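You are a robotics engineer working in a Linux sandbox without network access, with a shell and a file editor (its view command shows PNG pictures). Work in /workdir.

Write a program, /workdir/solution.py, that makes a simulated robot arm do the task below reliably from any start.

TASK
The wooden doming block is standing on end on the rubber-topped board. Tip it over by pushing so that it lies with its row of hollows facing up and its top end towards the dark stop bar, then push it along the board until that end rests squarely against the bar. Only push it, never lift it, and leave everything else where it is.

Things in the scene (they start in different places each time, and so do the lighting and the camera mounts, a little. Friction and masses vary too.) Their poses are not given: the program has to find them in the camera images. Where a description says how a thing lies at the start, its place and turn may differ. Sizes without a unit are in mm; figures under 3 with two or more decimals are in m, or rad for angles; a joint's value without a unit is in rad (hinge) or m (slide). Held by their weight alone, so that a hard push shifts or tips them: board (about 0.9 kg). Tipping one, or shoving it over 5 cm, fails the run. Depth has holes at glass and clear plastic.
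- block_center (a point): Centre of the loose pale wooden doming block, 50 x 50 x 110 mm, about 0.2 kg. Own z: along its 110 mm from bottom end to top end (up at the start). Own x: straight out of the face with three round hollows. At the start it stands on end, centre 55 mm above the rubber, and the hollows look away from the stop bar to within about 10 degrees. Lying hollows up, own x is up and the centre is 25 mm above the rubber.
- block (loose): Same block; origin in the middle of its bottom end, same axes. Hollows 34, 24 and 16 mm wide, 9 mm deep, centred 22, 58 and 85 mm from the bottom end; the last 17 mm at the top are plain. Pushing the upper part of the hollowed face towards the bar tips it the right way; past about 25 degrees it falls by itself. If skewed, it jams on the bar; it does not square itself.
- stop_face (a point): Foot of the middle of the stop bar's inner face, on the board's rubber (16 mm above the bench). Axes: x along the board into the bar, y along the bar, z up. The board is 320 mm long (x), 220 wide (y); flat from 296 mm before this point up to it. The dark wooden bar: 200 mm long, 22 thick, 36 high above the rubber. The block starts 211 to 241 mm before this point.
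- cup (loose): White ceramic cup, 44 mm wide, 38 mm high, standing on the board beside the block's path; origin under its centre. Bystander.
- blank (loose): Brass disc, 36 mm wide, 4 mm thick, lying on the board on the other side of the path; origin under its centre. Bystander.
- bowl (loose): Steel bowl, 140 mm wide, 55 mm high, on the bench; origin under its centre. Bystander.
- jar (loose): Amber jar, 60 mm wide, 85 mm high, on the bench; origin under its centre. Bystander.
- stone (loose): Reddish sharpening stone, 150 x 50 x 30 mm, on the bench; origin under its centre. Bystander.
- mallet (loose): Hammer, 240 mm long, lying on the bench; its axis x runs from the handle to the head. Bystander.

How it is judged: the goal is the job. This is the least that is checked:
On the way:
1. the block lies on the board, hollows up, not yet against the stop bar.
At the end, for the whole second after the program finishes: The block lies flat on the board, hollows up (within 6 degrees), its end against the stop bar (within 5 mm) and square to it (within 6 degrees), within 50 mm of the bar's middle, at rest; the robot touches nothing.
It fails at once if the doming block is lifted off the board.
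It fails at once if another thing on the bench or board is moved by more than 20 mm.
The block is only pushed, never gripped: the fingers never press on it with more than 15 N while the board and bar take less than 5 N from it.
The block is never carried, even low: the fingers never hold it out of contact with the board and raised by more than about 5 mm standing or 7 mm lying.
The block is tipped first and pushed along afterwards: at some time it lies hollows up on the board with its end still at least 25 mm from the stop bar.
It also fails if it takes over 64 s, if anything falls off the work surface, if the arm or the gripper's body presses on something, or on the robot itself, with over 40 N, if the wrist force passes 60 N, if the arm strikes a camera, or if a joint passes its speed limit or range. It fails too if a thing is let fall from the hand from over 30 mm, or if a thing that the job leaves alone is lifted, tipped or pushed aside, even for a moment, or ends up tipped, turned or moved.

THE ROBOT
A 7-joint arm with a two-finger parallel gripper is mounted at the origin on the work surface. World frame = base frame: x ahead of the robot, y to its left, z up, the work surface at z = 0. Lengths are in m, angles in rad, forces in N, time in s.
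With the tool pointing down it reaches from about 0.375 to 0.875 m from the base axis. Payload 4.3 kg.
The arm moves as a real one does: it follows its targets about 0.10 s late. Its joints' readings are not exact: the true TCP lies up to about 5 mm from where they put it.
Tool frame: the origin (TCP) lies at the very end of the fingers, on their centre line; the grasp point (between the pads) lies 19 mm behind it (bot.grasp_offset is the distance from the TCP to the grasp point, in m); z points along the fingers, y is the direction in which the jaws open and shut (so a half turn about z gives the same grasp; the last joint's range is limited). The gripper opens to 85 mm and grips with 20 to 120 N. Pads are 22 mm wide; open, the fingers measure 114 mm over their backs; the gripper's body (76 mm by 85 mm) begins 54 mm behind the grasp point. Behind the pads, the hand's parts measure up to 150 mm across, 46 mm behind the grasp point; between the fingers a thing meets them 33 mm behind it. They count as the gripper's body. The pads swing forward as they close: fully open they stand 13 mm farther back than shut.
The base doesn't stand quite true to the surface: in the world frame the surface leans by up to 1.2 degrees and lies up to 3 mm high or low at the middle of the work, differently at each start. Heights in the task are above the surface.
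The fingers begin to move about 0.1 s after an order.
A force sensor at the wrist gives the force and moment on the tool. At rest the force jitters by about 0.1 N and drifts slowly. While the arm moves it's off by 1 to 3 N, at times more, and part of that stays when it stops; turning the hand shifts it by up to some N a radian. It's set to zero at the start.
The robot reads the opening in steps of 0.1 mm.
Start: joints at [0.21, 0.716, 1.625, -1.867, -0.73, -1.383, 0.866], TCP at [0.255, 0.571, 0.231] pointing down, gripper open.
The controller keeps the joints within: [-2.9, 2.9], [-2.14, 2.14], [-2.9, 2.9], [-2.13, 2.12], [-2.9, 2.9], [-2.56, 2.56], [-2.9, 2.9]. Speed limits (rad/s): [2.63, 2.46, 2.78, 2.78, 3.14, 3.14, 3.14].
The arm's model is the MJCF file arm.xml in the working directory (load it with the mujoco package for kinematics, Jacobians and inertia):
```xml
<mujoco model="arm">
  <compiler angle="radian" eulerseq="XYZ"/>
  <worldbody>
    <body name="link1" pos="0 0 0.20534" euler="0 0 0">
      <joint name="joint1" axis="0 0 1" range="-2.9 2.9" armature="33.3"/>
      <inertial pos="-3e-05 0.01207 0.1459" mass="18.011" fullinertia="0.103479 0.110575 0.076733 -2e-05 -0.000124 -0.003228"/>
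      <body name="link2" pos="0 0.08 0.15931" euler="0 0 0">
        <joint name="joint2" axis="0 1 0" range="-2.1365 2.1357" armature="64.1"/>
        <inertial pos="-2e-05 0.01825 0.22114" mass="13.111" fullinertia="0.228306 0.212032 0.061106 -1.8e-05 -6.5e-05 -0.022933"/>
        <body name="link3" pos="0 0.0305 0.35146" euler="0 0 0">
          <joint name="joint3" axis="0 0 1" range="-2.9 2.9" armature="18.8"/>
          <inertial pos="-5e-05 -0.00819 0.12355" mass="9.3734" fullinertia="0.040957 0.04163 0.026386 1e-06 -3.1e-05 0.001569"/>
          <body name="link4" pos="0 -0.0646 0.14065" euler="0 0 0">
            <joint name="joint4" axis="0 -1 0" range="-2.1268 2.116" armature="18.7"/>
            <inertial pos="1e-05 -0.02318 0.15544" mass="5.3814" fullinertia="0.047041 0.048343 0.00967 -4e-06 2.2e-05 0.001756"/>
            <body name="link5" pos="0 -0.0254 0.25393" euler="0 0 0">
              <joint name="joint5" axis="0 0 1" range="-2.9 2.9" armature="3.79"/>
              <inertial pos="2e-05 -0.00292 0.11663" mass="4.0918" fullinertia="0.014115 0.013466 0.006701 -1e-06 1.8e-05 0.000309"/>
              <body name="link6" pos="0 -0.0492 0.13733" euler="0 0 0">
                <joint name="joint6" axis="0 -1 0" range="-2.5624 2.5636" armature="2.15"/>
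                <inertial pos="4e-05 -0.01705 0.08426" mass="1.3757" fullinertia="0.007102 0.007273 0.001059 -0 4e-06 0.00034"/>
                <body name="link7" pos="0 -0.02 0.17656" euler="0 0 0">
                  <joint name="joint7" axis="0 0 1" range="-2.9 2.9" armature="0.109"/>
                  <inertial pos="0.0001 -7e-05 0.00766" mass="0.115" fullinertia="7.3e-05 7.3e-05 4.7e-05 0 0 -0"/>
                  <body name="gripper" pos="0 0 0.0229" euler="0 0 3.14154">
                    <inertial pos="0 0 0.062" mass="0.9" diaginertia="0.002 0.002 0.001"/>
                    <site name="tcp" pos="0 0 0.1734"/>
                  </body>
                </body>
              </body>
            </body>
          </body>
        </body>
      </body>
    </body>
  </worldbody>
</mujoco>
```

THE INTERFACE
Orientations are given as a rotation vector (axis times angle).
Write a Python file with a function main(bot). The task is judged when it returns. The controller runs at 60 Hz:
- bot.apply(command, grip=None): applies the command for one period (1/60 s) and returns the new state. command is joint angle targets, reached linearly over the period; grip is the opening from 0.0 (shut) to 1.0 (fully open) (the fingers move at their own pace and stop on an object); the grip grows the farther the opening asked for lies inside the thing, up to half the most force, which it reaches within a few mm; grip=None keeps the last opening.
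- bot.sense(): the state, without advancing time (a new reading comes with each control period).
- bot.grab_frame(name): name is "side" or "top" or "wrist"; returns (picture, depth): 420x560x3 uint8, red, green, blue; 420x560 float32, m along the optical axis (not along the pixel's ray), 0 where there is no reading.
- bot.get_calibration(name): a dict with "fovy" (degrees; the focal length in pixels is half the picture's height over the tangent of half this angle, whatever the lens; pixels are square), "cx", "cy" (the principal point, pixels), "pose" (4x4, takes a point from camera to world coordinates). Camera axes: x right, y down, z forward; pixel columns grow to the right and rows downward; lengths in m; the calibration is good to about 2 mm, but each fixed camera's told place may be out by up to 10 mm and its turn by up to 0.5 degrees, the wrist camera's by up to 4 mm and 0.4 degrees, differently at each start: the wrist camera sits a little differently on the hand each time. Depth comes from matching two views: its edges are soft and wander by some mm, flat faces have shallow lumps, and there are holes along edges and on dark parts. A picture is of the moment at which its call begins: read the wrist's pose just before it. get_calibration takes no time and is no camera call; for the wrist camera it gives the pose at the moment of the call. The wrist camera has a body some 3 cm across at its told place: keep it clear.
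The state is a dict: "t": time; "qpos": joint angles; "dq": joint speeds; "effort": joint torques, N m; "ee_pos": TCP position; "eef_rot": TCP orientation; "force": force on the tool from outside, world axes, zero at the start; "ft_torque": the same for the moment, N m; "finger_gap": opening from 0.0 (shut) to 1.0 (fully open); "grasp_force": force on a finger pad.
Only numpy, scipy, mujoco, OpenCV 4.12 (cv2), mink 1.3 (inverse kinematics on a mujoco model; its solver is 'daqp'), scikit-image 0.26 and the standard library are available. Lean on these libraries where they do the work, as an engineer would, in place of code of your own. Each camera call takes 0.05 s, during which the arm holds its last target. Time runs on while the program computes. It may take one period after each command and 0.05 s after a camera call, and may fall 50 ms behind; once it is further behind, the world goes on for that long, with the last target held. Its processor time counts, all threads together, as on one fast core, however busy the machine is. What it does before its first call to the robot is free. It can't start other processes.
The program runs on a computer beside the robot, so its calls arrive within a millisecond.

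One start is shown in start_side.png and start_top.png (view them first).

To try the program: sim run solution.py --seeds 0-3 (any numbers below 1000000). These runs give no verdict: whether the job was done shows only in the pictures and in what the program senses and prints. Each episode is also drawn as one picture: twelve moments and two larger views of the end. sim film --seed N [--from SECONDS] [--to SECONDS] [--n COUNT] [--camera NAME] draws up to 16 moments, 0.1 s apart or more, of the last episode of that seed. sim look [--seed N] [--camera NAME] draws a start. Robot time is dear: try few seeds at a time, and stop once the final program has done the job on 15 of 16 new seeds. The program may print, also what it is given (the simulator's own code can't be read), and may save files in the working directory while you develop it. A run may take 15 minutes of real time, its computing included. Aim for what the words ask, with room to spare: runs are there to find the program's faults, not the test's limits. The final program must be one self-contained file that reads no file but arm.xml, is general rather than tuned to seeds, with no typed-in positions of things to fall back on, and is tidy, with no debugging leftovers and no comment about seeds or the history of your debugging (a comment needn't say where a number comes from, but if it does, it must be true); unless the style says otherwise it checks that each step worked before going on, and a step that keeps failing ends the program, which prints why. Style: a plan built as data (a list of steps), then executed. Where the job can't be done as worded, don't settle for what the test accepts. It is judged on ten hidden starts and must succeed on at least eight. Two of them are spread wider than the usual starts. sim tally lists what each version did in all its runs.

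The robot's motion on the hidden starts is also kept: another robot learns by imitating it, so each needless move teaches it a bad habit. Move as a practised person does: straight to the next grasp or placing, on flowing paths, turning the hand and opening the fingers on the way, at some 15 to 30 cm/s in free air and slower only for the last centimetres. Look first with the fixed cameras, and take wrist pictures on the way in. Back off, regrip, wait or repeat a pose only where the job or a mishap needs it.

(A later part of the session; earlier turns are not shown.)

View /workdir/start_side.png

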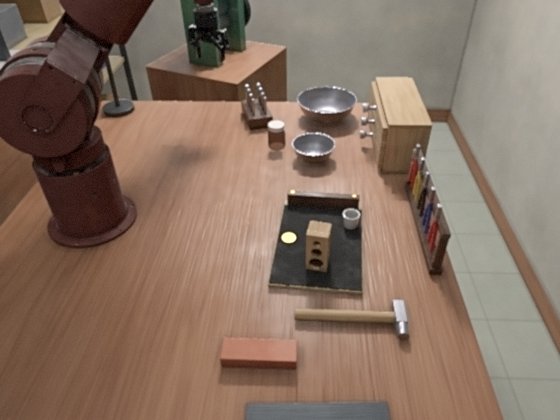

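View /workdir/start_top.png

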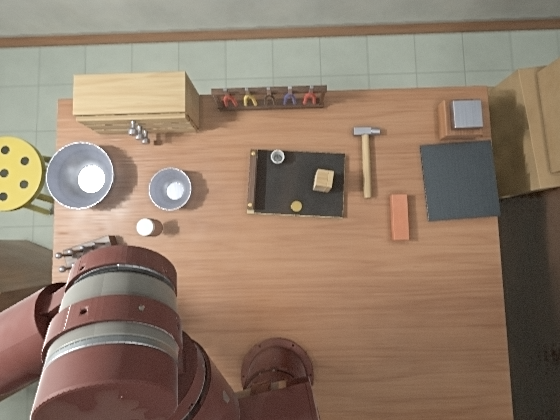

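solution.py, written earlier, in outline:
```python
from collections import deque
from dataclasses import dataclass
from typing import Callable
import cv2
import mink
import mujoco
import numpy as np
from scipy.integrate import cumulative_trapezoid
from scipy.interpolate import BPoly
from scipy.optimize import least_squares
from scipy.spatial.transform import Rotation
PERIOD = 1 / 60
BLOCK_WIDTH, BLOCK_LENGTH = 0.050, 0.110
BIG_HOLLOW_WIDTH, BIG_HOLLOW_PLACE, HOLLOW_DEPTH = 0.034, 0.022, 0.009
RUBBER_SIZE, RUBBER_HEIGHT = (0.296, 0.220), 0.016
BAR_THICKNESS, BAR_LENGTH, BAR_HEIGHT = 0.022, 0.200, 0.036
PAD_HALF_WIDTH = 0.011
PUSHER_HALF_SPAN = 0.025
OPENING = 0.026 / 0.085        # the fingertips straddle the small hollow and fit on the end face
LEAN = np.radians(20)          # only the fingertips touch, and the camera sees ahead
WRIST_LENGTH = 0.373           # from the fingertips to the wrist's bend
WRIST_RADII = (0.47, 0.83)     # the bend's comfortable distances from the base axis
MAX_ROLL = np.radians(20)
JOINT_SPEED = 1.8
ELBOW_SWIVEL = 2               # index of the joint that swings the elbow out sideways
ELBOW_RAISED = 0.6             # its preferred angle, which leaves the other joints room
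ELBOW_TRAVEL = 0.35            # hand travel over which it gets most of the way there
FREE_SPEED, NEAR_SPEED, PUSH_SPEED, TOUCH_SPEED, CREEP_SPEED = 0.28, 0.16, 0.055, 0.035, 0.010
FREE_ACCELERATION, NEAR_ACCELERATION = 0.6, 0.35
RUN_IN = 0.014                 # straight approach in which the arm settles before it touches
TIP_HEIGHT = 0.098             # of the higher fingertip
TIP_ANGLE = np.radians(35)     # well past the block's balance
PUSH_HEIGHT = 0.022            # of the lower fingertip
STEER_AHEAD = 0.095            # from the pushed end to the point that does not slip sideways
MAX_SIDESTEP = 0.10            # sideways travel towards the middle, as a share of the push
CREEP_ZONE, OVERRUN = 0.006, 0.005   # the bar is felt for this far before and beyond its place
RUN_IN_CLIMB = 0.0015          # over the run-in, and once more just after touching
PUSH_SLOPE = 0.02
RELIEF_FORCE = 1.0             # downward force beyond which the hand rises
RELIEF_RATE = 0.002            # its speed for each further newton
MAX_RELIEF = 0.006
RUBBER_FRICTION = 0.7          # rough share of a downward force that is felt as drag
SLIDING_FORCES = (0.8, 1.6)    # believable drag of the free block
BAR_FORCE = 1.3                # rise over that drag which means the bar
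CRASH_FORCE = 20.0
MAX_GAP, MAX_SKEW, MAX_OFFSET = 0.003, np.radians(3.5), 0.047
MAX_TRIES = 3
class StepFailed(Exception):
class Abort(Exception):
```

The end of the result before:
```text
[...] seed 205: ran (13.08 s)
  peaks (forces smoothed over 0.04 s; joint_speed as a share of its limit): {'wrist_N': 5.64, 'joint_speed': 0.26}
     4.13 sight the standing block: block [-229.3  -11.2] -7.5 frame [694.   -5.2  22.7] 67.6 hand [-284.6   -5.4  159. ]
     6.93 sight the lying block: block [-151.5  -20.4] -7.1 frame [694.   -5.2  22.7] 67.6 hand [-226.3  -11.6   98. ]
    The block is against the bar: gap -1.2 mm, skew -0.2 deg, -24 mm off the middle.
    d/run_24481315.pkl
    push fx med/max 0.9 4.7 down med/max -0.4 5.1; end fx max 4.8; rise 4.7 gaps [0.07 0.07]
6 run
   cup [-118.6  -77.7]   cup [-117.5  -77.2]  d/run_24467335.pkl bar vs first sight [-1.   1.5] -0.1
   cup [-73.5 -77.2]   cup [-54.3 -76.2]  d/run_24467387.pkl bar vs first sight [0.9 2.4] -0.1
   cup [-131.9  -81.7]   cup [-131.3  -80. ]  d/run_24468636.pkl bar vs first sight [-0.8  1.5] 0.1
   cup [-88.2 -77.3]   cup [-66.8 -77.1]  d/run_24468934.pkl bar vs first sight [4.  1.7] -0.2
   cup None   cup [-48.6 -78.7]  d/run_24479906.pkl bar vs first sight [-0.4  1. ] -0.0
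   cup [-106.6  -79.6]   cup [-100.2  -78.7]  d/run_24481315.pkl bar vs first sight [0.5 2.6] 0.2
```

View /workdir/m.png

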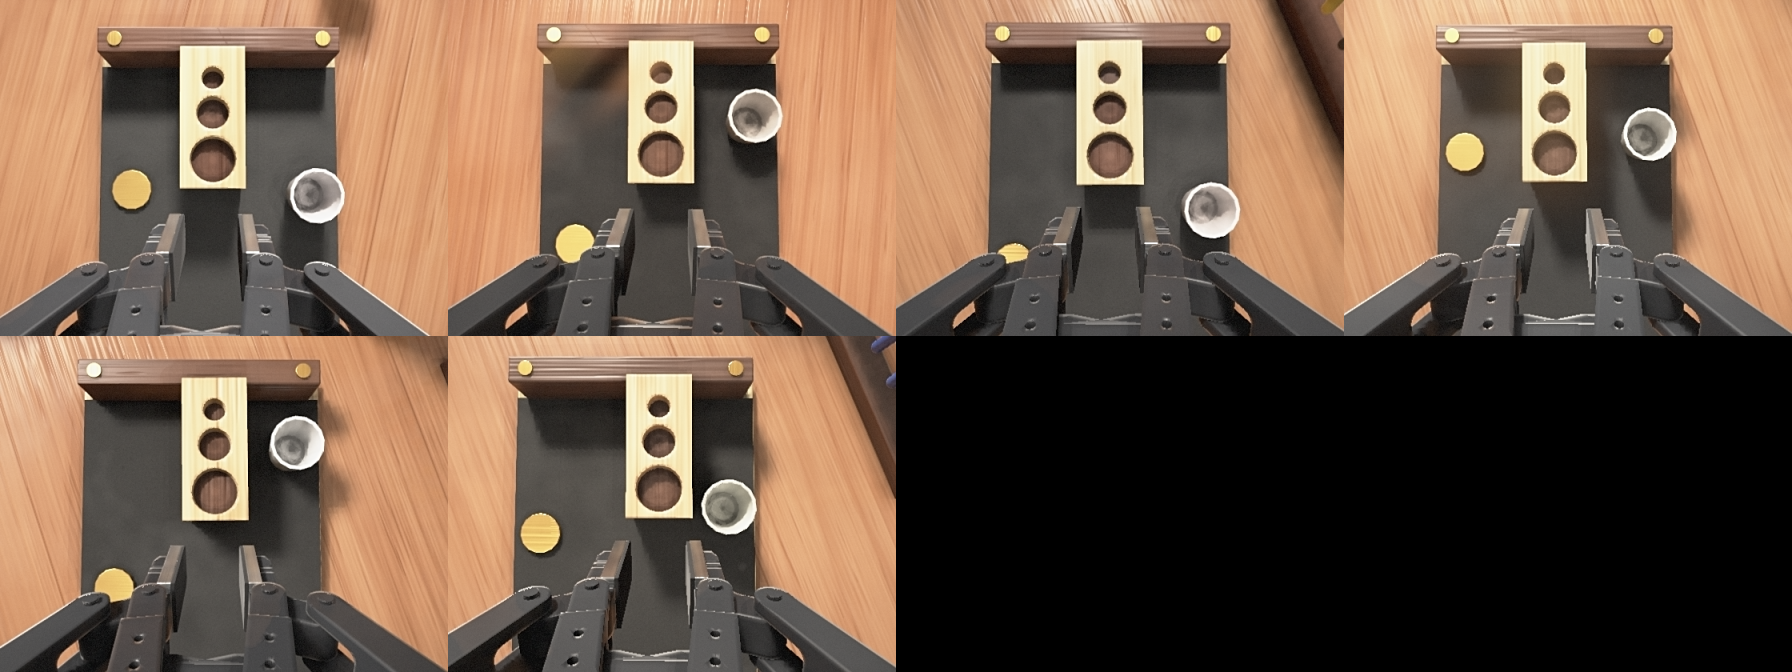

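```bash
cd /workdir; python show.py d/run_24468934.pkl 7.6 9.6; python - <<'E'
import pickle,numpy as np
o=pickle.load(open('/workdir/d/run_24468934.pkl','rb'))
t=np.array([s['t'] for _,s in o['log']]);U=np.array([u for u,_ in o['log']]);Q=np.array([s['qpos'] for _,s in o['log']])
np.set_printoptions(suppress=True,linewidth=150)
for i in np.where((t>7.4)&(t<9.6))[0][::5]: print('%.2f'%t[i],np.round((U[i]-U[i-1])*60,3),np.round((Q[i]-(U[i-6]*.7+U[i-5]*.3))*1000,1))
E
sim film --seed 205 --from 6 --to 10.4 --n 12 --camera wrist
```

View /workdir/m.png

```text
7.63 [-227.1   10.8   16.7] [-230.    10.7   16.2] [-0.14 -0.4   0.69]
7.67 [-225.9   10.8   16.9] [-229.1   10.4   16.6] [-0.18 -0.47  0.2 ]
7.70 [-224.7   10.8   17. ] [-228.3   10.2   16.9] [-0.06 -0.57 -0.06]
7.73 [-223.6   10.7   17.1] [-227.4   10.1   17.1] [ 0.03 -0.41 -0.15]
7.77 [-222.4   10.7   17.2] [-226.4   10.1   17.2] [ 0.5   0.02 -0.15]
7.80 [-221.3   10.7   17.4] [-225.3   10.1   17.3] [ 0.55 -0.26 -0.04]
7.83 [-220.    10.6   17.5] [-224.    10.2   17.4] [ 1.5  -0.79  0.34]
7.87 [-218.8   10.6   17.7] [-222.7   10.3   17.5] [ 1.48 -0.41  1.2 ]
7.90 [-217.5   10.5   17.8] [-221.5   10.5   17.5] [ 1.29 -0.08  1.57]
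7.93 [-216.1   10.5   18. ] [-220.2   10.5   17.6] [1.19 0.18 1.87]
7.97 [-214.7   10.4   18.1] [-218.9   10.6   17.7] [ 1.27 -0.3   1.96]
8.00 [-213.3   10.3   18.3] [-217.5   10.6   17.8] [ 1.12 -0.04  1.74]
8.03 [-211.8   10.2   18.4] [-216.1   10.5   17.9] [1.   0.09 2.14]
8.07 [-210.2   10.    18.5] [-214.7   10.4   18. ] [ 1.14 -0.15  1.82]
8.10 [-208.6    9.9   18.6] [-213.1   10.3   18.2] [ 1.43 -0.05  1.79]
8.13 [-206.9    9.7   18.7] [-211.6   10.2   18.3] [1.54 0.01 1.02]
8.17 [-205.2    9.5   18.8] [-209.9   10.    18.5] [1.94 0.1  1.65]
8.20 [-203.4    9.3   18.9] [-208.3    9.8   18.7] [ 1.51 -0.21  1.77]
8.23 [-201.6    9.    19. ] [-206.5    9.6   18.8] [ 1.62 -0.02  1.76]
8.27 [-199.8    8.8   19.1] [-204.7    9.4   18.9] [ 1.23 -0.21  1.46]
8.30 [-198.     8.5   19.1] [-202.9    9.3   19. ] [ 1.12 -0.21  0.91]
8.33 [-196.2    8.2   19.2] [-201.     9.2   19. ] [ 1.05 -0.29  0.93]
8.37 [-194.4    7.9   19.2] [-199.2    9.1   19. ] [ 0.88 -0.45  1.49]
8.40 [-192.6    7.6   19.3] [-197.3    9.1   19. ] [ 0.63 -0.33  1.23]
8.43 [-190.8    7.3   19.3] [-195.4    9.    19. ] [ 1.14 -0.19  0.89]
8.47 [-189.     7.    19.4] [-193.5    9.    19. ] [ 1.07 -0.2   1.43]
8.50 [-187.2    6.7   19.4] [-191.7    9.1   19. ] [ 0.67 -0.34  1.16]
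8.53 [-185.4    6.3   19.5] [-189.8    9.1   19. ] [ 1.03 -0.04  0.95]
8.57 [-183.6    6.    19.5] [-188.     9.1   19. ] [ 1.23 -0.24  1.36]
8.60 [-181.8    5.6   19.5] [-186.2    9.2   19. ] [0.85 0.01 1.25]
8.63 [-180.1    5.3   19.6] [-184.4    9.3   19. ] [0.96 0.09 0.69]
8.67 [-178.3    4.9   19.6] [-182.6    9.3   19. ] [0.91 0.04 0.89]
8.70 [-176.5    4.6   19.7] [-180.8    9.1   19.1] [ 1.33 -0.35  1.12]
8.73 [-174.7    4.2   19.7] [-179.1    8.6   19.2] [ 1.28 -0.37  1.89]
8.77 [-172.9    3.9   19.7] [-177.3    7.8   19.5] [ 1.05 -0.55  2.05]
8.80 [-171.1    3.5   19.8] [-175.6    6.8   19.9] [ 1.14 -1.01  1.38]
8.83 [-169.3    3.2   19.8] [-173.8    5.7   20.2] [ 1.11 -1.28  1.43]
8.87 [-167.5    2.9   19.8] [-172.1    4.7   20.6] [ 0.86 -0.98  1.14]
8.90 [-165.7    2.5   19.9] [-170.3    3.7   20.9] [ 1.3  -0.73  1.06]
8.93 [-163.9    2.2   19.9] [-168.5    3.    21.1] [ 0.58 -0.28  1.24]
8.97 [-162.1    1.9   20. ] [-166.6    2.4   21.2] [ 1.7  -0.04 -0.34]
9.00 [-160.3    1.6   20. ] [-164.8    2.1   21.2] [ 1.94 -0.82 -0.03]
9.03 [-158.5    1.3   20. ] [-163.     1.9   21.1] [ 2.71 -1.17 -1.63]
9.07 [-156.7    1.    20.2] [-161.2    1.7   20.9] [ 4.84 -1.42 -5.1 ]
9.10 [-154.9    0.8   20.7] [-159.6    1.6   20.7] [  9.74  -1.5  -11.21]
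9.13 [-153.1    0.5   21.5] [-158.1    1.4   20.6] [ 8.24 -1.85 -7.66]
9.17 [-151.3    0.3   22. ] [-156.5    1.2   20.6] [ 6.21 -1.53 -4.03]
9.20 [-149.5    0.    22.2] [-154.7    1.    20.8] [ 2.63 -0.62  0.17]
9.23 [-147.7   -0.2   22.2] [-152.9    0.7   21. ] [ 1.3  -0.56  1.59]
9.27 [-145.9   -0.3   22.2] [-150.9    0.6   21.1] [ 1.69 -0.73  2.2 ]
9.30 [-144.3   -0.5   22.3] [-149.     0.4   21.3] [ 1.22 -0.53  2.02]
9.33 [-142.7   -0.6   22.3] [-147.     0.3   21.4] [0.73 0.1  1.54]
9.37 [-141.3   -0.7   22.3] [-145.2    0.3   21.6] [ 0.92 -0.79  1.7 ]
9.40 [-139.9   -0.8   22.4] [-1.433e+02  1.000e-01  2.170e+01] [ 1.08 -0.84  1.08]
9.43 [-138.6   -0.9   22.4] [-1.416e+02 -1.000e-01  2.180e+01] [ 0.79 -0.76  0.74]
9.47 [-137.4   -1.    22.4] [-140.    -0.3   21.9] [ 0.62 -0.8   0.72]
9.50 [-136.3   -1.    22.4] [-138.5   -0.4   21.9] [ 0.77 -0.44  0.9 ]
9.53 [-135.2   -1.1   22.5] [-137.2   -0.5   22. ] [ 0.63 -0.61  1.44]
9.57 [-134.2   -1.1   22.5] [-136.1   -0.5   22. ] [ 0.97 -0.58  1.33]
7.42 [ 0.062 -0.014 -0.003 -0.015  0.013  0.025  0.05 ] [-1.7  2.8  0.1  0.2 -0.1  0.1 -0.1]
7.50 [ 0.062 -0.014 -0.003 -0.014  0.013  0.025  0.05 ] [ 0.2  2.5  0.3  0.  -0.8 -0.1 -0.1]
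7.58 [ 0.062 -0.014 -0.003 -0.014  0.012  0.024  0.05 ] [ 1.3  1.2  0.3  0.1 -1.9 -0.2  0.2]
7.67 [ 0.062 -0.014 -0.003 -0.013  0.012  0.024  0.05 ] [ 1.2 -0.2  0.1  0.3 -2.9  0.   0.2]
7.75 [ 0.062 -0.013 -0.003 -0.013  0.012  0.024  0.051] [ 0.7 -0.9 -0.   0.3 -3.9  0.1  0.3]
7.83 [ 0.067 -0.014 -0.003 -0.011  0.013  0.022  0.053] [ 0.3 -0.8 -0.1  0.1 -2.8  0.1  0.3]
7.92 [ 0.073 -0.014 -0.004 -0.009  0.012  0.023  0.058] [ 0.2 -0.3 -0.2 -0.  -1.4  0.1  0.4]
8.00 [ 0.081 -0.011 -0.004 -0.006  0.01   0.023  0.064] [ 0.1  0.  -0.2 -0.1 -1.   0.1  0.4]
8.08 [ 0.089 -0.009 -0.004 -0.003  0.008  0.024  0.07 ] [ 0.2  0.1 -0.1 -0.1 -0.8  0.1  0.5]
8.17 [ 0.098 -0.005 -0.004  0.002  0.005  0.024  0.076] [ 0.3  0.  -0.1 -0.1 -0.5  0.1  0.5]
8.25 [ 0.102 -0.002 -0.005  0.007  0.001  0.022  0.079] [ 0.5 -0.1 -0.  -0.1 -0.3  0.1  0.6]
8.33 [ 0.102  0.001 -0.005  0.011 -0.001  0.019  0.078] [ 0.6 -0.2 -0.  -0.4 -0.2  0.1  0.6]
8.42 [ 0.102  0.003 -0.004  0.015 -0.003  0.016  0.078] [ 0.9 -0.2 -0.  -1.1 -0.2  0.1  0.5]
8.50 [ 0.102  0.005 -0.004  0.019 -0.005  0.014  0.077] [ 1.  -0.4 -0.  -2.2 -0.   0.1  0.5]
8.58 [ 0.102  0.006 -0.004  0.021 -0.006  0.012  0.077] [ 1.  -0.7 -0.  -3.7  0.3  0.1  0.5]
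8.67 [ 0.102  0.007 -0.004  0.023 -0.007  0.011  0.077] [ 0.9 -1.2 -0.  -5.2  0.8  0.1  0.5]
8.75 [ 0.102  0.008 -0.004  0.024 -0.008  0.01   0.077] [ 0.8 -1.7 -0.  -5.   1.3 -0.   0.5]
8.83 [ 0.102  0.008 -0.004  0.024 -0.008  0.01   0.078] [ 0.8 -2.3 -0.  -2.9  1.9 -0.   0.5]
8.92 [ 0.102  0.008 -0.004  0.024 -0.009  0.01   0.078] [ 0.7 -2.9 -0.  -0.9  2.6  0.1  0.5]
9.00 [ 0.101  0.007 -0.004  0.023 -0.009  0.012  0.08 ] [ 0.7 -2.6 -0.  -0.1  3.3  0.   0.5]
9.08 [ 0.101 -0.011 -0.004  0.025  0.009 -0.005  0.072] [ 0.6 -1.7 -0.2 -0.1  2.8 -0.2  0.5]
9.17 [ 0.101 -0.014 -0.004  0.023  0.01  -0.004  0.073] [ 0.3 -1.  -0.6 -0.1  1.3 -0.6  0.3]
9.25 [ 0.098  0.004 -0.004  0.014 -0.008  0.018  0.084] [ 0.3  1.3 -0.4 -0.4 -0.7  1.1  0.7]
9.33 [ 0.084  0.002 -0.003  0.009 -0.007  0.018  0.073] [ 0.6  1.4 -0.1 -0.2 -0.5  0.2  0.7]
9.42 [ 0.072  0.001 -0.003  0.006 -0.005  0.017  0.065] [ 1.   1.2  0.2 -0.   0.1 -0.3  0.4]
9.50 [ 0.061  0.    -0.002  0.003 -0.004  0.016  0.056] [ 1.2  1.   0.4 -0.1  0.6  0.2  0.3]
9.58 [ 0.052 -0.    -0.002  0.002 -0.004  0.015  0.049] [ 1.   1.   0.4 -0.1  1.   0.1  0.3]
picture: /workdir/pics/part_1_205.png
```

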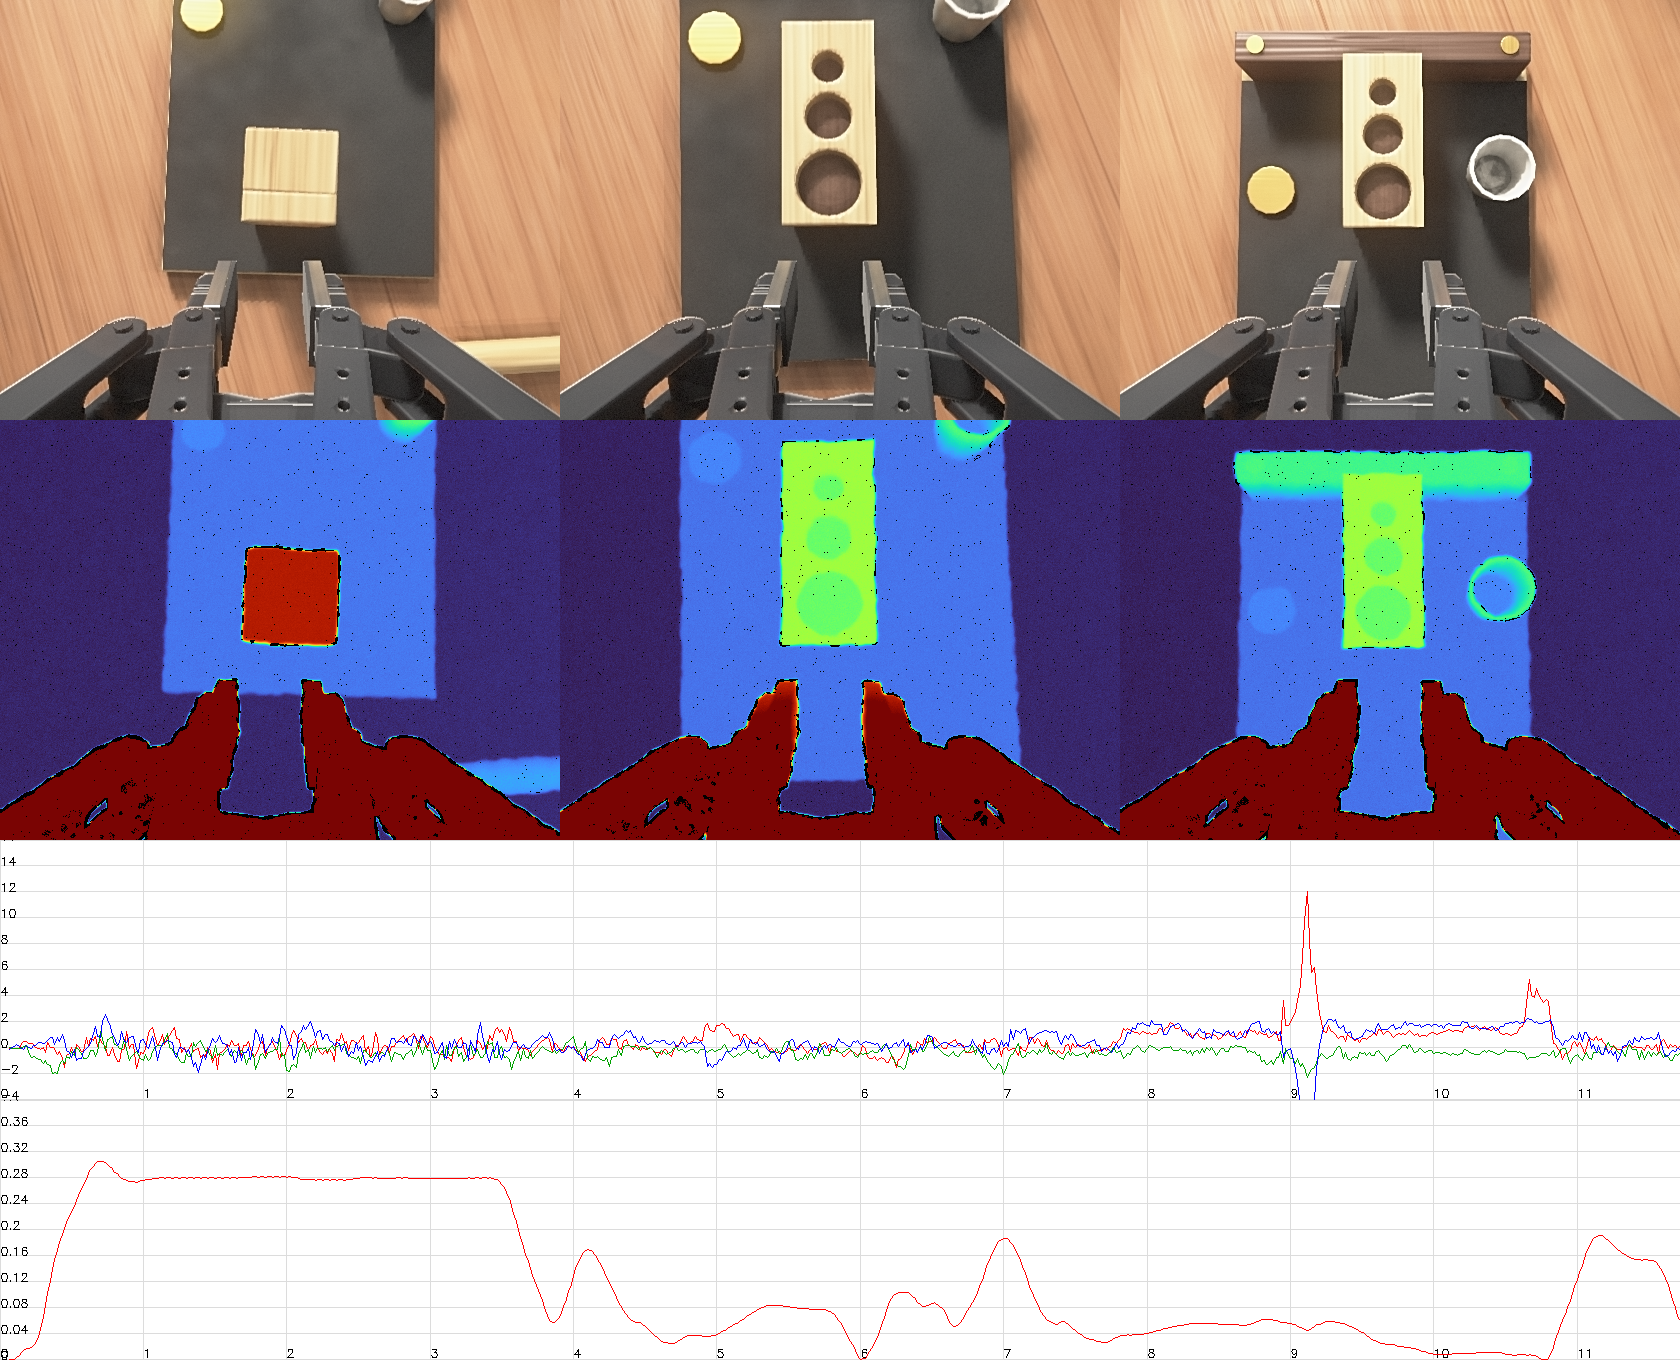

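```bash
cd /workdir; cat > t6.py <<'E'
import pickle,numpy as np,mujoco,sys
import solution as S
from solution import *
from collections import deque
from multiprocessing import Pool
np.set_printoptions(precision=1,suppress=True,linewidth=170)
o=pickle.load(open('d/start_0.pkl','rb'));MP=pickle.load(open('d/model.pkl','rb')).T
m=mujoco.MjModel.from_xml_path('arm.xml');d=mujoco.MjData(m);J=np.arange(7)
class B:
    def __init__(s,F,g,FF):
        s.F=F;s.g=g;s.q=o['s']['qpos'].copy();s.v=0*s.q;s.I=0*s.q;s.U=np.tile(s.q,(1200,1));s.k=15;s.st=dict(o['s']);s.x0=None;s.zb=None;s.drag=0;s.D=0;s.P=[];s.lim=g.choice([6,14]);s.FF=FF;s.r=s.q.copy();s.lp=0*s.q;s.fs=g.uniform(.8,1.2,7);s.n=np.zeros(3);s.Dm=0
    def sense(s): return s.st
    def apply(s,u,g):
        w,z,dl,al,f,ki,d2,im,thr=MP;dt=1/180;im=np.maximum(im,.01);kp=w*w;kd=2*z*w;fd=f*s.fs*kp*dt;U=s.U
        x=f*np.tanh((u-s.r)*60/.003);s.r=u;s.lp+=(x-s.lp)*4.5/60
        s.k+=1;U[s.k:s.k+3]=u+s.FF*(x-s.lp);sp=abs(U[s.k-3]-U[s.k-4]).max()*60
        def at(k,D):
            x=k-D*60;i=np.floor(x).astype(int);a=x-i;return U[i,J]*(1-a)+U[i+1,J]*a
        for i in range(3):
            kk=s.k-1+i/3;r=at(kk,dl);rd=(r-at(kk-1/3,dl))/dt*al
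            s.I=np.clip(s.I+(sp<.33)*ki*(at(kk,d2)-s.q)*dt,-im,im);v=s.v+dt*(kp*(r-s.q+s.I)+kd*rd);s.v=(v-np.clip(v,-fd,fd))/(1+kd*dt); s.q=s.q+s.v*dt
        d.qpos[:]=s.q;mujoco.mj_kinematics(m,d);tcp=d.site_xpos[0].copy();R=d.site_xmat[0].reshape(3,3);p=S.transform(np.linalg.inv(s.F),tcp+R[:,0]*.011);p[2]+=s.tilt*p[0];D=0
        if s.x0 is not None and p[0]>s.x0:
            if s.zb is None: s.zb=p[2]
            s.zb=np.clip(s.zb,p[2]-1/20000,p[2]+s.lim/20000);D=(s.zb-p[2])*20000
            if s.P and D>4: s.drag+=p[0]-s.P[-1][0]
            s.P.append(p);s.Dm=max(s.Dm,D)
        s.n=.8*s.n+s.g.normal(0,.22,3)
        s.st=dict(s.st,ee_pos=tcp,eef_rot=Rotation.from_matrix(R).as_rotvec(),force=s.F[:3,:3]@(np.array([-(1.4+.7*D)*(s.zb is not None),0,D])+s.n));return s.st
def push(self,ratchet=0,rate=.002,slow=0,thr=1.,FF=0,speed=.055,lagn=6,dead=0):
    arm=self.arm;track=self.push_track()
    speeds=np.interp(np.linspace(0,1,len(track)),[0,.2,.8,1],[TOUCH_SPEED,speed,speed,2*CREEP_SPEED])
    far=moved(track[-1],dx=.006,dz=PUSH_SLOPE*.006);relief=0
    P=arm.poses_along([(track,speeds),(np.linspace(track[-1],far,20),CREEP_SPEED)]);s=0;H=deque([arm.pose[2]]*lagn,maxlen=lagn);top=0
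    while s<len(P)-1:
        i=int(s);pose=P[i]+(s-i)*(P[i+1]-P[i]);arm.command(moved(pose,dz=relief))
        ex=max(-(arm.pressing()-self.idle_force)[2]-thr,0)
        st=arm.state;z=S.transform(np.linalg.inv(arm.frame),st['ee_pos']+Rotation.from_rotvec(st['eef_rot']).apply(arm.pusher))[2]
        e=z-H[0];H.append(arm.pose[2])
        relief+=ratchet*max(e-top,0);top=max(e,top) if e>dead else dead
        relief=min(relief+rate*PERIOD*ex,MAX_RELIEF);s+=1/(1+slow*ex)
V=[dict(),dict(rate=.004),dict(slow=.5),dict(ratchet=1),dict(ratchet=.6),dict(ratchet=1,slow=.5),dict(FF=1),dict(FF=1,ratchet=1),dict(speed=.04),dict(thr=.3,rate=.004,slow=.5)]
def case(n):
  r=[]
  for kw in V:
    g=np.random.default_rng(n);cx,cy,yaw=g.uniform([.48,-.14,57],[.66,.14,123])
    F=np.eye(4); F[:2,:2]=S.turn(np.radians(yaw)); F[:2,3]=np.array([cx,cy])+.136*F[:2,0];F[2,3]=.016
    b=B(F,g,kw.get('FF',0));b.tilt=g.uniform(-.007,.007); j=S.Job(b)
    j.arm.set_frame(F); j.block=S.Footprint(np.array([-.23,g.uniform(-.015,.015)]),g.uniform(-.18,.18)); j.choose_roll()
    j.reach();j.tip();j.draw_back();j.block=S.Footprint(j.block.ahead(.08),j.block.yaw);b.x0=j.block.ahead(-.055)[0];j.descend();push(j,**kw)
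    P=np.array(b.P);r.append([b.drag*1000,(P[-1,2]-P[0,2])*1000,b.Dm])
  return r
if __name__=='__main__':
    R=np.array(Pool(4).map(case,range(60)))
    for kw,r in zip(V,R.transpose(1,2,0)): print(kw,'drag mean',r[0].mean().round(1),np.percentile(r[0],[50,75,90,100]),'rise',np.percentile(r[1],[50,90,100]),'D',np.percentile(r[2],[50,90]))
E
time python t6.py
```

View /workdir/pics/part_1_205.png

```text
{} drag mean 5.8 [ 0.   9.5 15.6 31.7] rise [3.6 9.2 9.8] D [ 1.1 14. ]
{'rate': 0.004} drag mean 7.4 [ 0.  13.3 21.2 35.3] rise [ 3.6  9.4 10.2] D [ 1. 14.]
{'slow': 0.5} drag mean 6.7 [ 0.  14.3 17.6 29.8] rise [ 3.6  9.4 10. ] D [ 1.1 14. ]
{'ratchet': 1} drag mean 5.2 [ 0.   8.3 14.5 29.8] rise [3.9 8.9 9.7] D [ 0.7 14. ]
{'ratchet': 0.6} drag mean 5.0 [ 0.   8.6 14.  26.2] rise [3.9 8.9 9.8] D [ 0.7 14. ]
{'ratchet': 1, 'slow': 0.5} drag mean 5.2 [ 0.  11.6 15.5 27.3] rise [ 3.9  9.5 10.7] D [ 0.7 14. ]
{'FF': 1} drag mean 5.9 [ 0.  11.6 17.8 26.1] rise [3.5 8.6 9.9] D [ 1.4 14. ]
{'FF': 1, 'ratchet': 1} drag mean 3.9 [ 0.   6.3 14.4 26.6] rise [4.5 8.7 9.4] D [ 1.2 12.9]
{'speed': 0.04} drag mean 5.0 [ 0.   7.9 16.2 29. ] rise [ 3.6  9.2 10.1] D [ 0.9 14. ]
{'thr': 0.3, 'rate': 0.004, 'slow': 0.5} drag mean 6.4 [ 0.  13.5 17.6 28.3] rise [ 3.7  9.6 10.8] D [ 1. 14.]

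real	0m48.016s
user	2m52.704s
sys	0m0.222s
```

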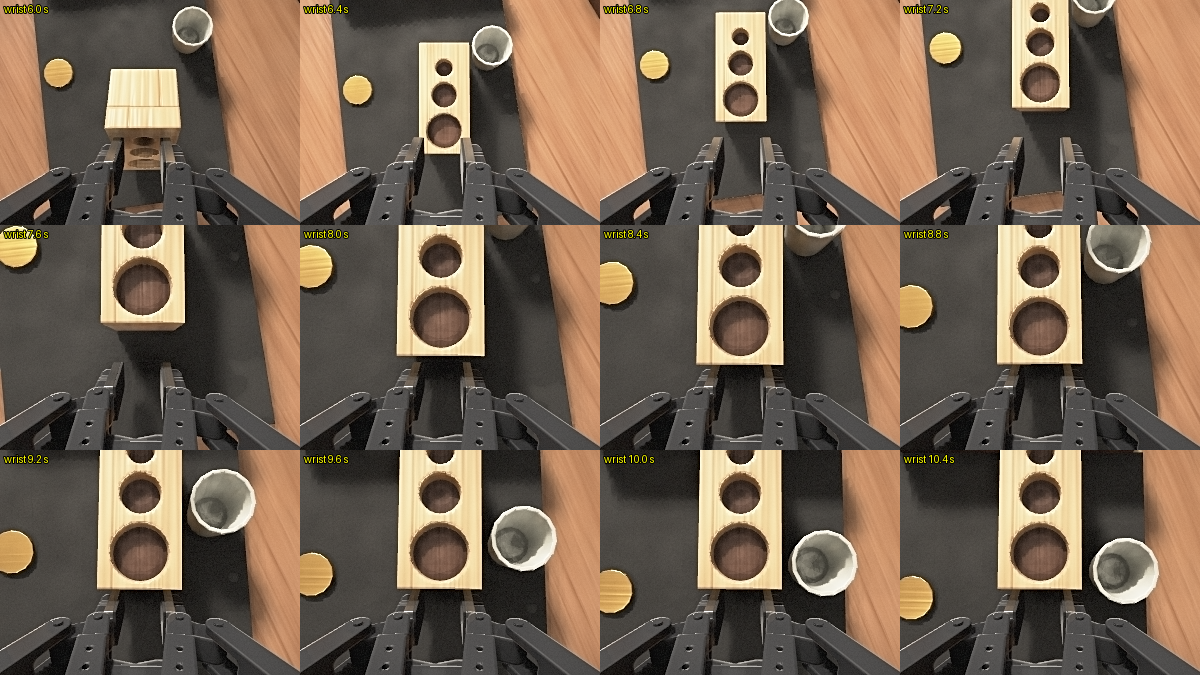

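```bash
cd /workdir; python - <<'E'
s=open('t6.py').read()
s=s.replace("lagn=6,dead=0):\n    arm=self.arm;","lagn=6,dead=0,slope=.02,cap=.006,decay=0,sw=0):\n    S.PUSH_SLOPE=slope;vz=0\n    arm=self.arm;")
s=s.replace("relief=min(relief+rate*PERIOD*ex,MAX_RELIEF)","vz=max(min(rate*ex,.012 if decay else 1),vz*(1-PERIOD/decay) if decay else 0);relief=min(relief+vz*PERIOD,cap)")
s=s.replace("s.lim=g.choice([6,14])","s.lim=14").replace("D>4","D>6")
s=s.replace("j.reach();j.tip();j.draw_back();","S.ELBOW_RAISED=.6;j.reach();j.tip();j.draw_back();S.ELBOW_RAISED=.6+kw.get('sw',0);")
a=s.index("V=[");b=s.index("def case")
s=s[:a]+"V=[dict(),dict(cap=.015),dict(slope=.05),dict(slope=.08),dict(slope=.12),dict(cap=.015,decay=.4),dict(cap=.015,decay=.4,slope=.05),dict(cap=.015,rate=.001),dict(sw=.7),dict(sw=-.7),dict(slope=.05,speed=.035),dict(slope=.08,FF=.7),dict(slope=.05,FF=.7),dict(slope=.05,speed=.09)]\n"+s[b:]
open('t6.py','w').write(s)
E
time python t6.py
```

```text
{} drag mean 6.3 [ 0.  12.5 21.7 28.8] rise [ 3.7  9.4 10.6] D [ 1.6 14. ]
{'cap': 0.015} drag mean 5.8 [ 0.  12.5 19.2 24.7] rise [ 3.7 12.1 14.6] D [ 1.6 14. ]
{'slope': 0.05} drag mean 3.6 [ 0.   7.2 12.4 17.4] rise [ 6.2 11.9 13. ] D [ 0.6 14. ]
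{'slope': 0.08} drag mean 2.0 [ 0.   1.7  7.8 17. ] rise [ 8.8 12.4 14.2] D [ 0.1 14. ]
{'slope': 0.12} drag mean 0.6 [0.  0.  1.8 6.1] rise [12.3 13.6 16.3] D [0.2 7.9]
{'cap': 0.015, 'decay': 0.4} drag mean 3.6 [ 0.   9.3 10.8 15.9] rise [ 3.8 10.4 14.1] D [ 1.6 14. ]
{'cap': 0.015, 'decay': 0.4, 'slope': 0.05} drag mean 2.8 [ 0.   6.9  9.6 15.5] rise [ 6.4 12.6 16.7] D [ 0.6 14. ]
{'cap': 0.015, 'rate': 0.001} drag mean 4.6 [ 0.  10.8 15.3 19.8] rise [3.7 7.1 8.3] D [ 1.6 14. ]
{'sw': 0.7} drag mean 6.8 [ 0.2 12.3 19.5 30.5] rise [ 4.8  9.7 10.5] D [ 6.2 14. ]
{'sw': -0.7} drag mean 9.0 [ 5.7 16.5 21.3 29. ] rise [7.3 9.2 9.9] D [10.4 14. ]
{'slope': 0.05, 'speed': 0.035} drag mean 3.4 [ 0.   6.9 11.4 18.1] rise [ 6.2 12.  13. ] D [ 0.7 14. ]
{'slope': 0.08, 'FF': 0.7} drag mean 0.4 [0.  0.  0.7 6.6] rise [ 8.6  9.7 11.6] D [0.6 6.7]
{'slope': 0.05, 'FF': 0.7} drag mean 0.9 [0.  0.  4.7 8.3] rise [ 6.   8.2 10.1] D [0.6 7.9]
{'slope': 0.05, 'speed': 0.09} drag mean 4.7 [ 0.  11.7 16.1 21.3] rise [ 6.8 11.1 12.3] D [ 4.5 14. ]

real	1m3.469s
user	3m47.052s
sys	0m0.200s
```

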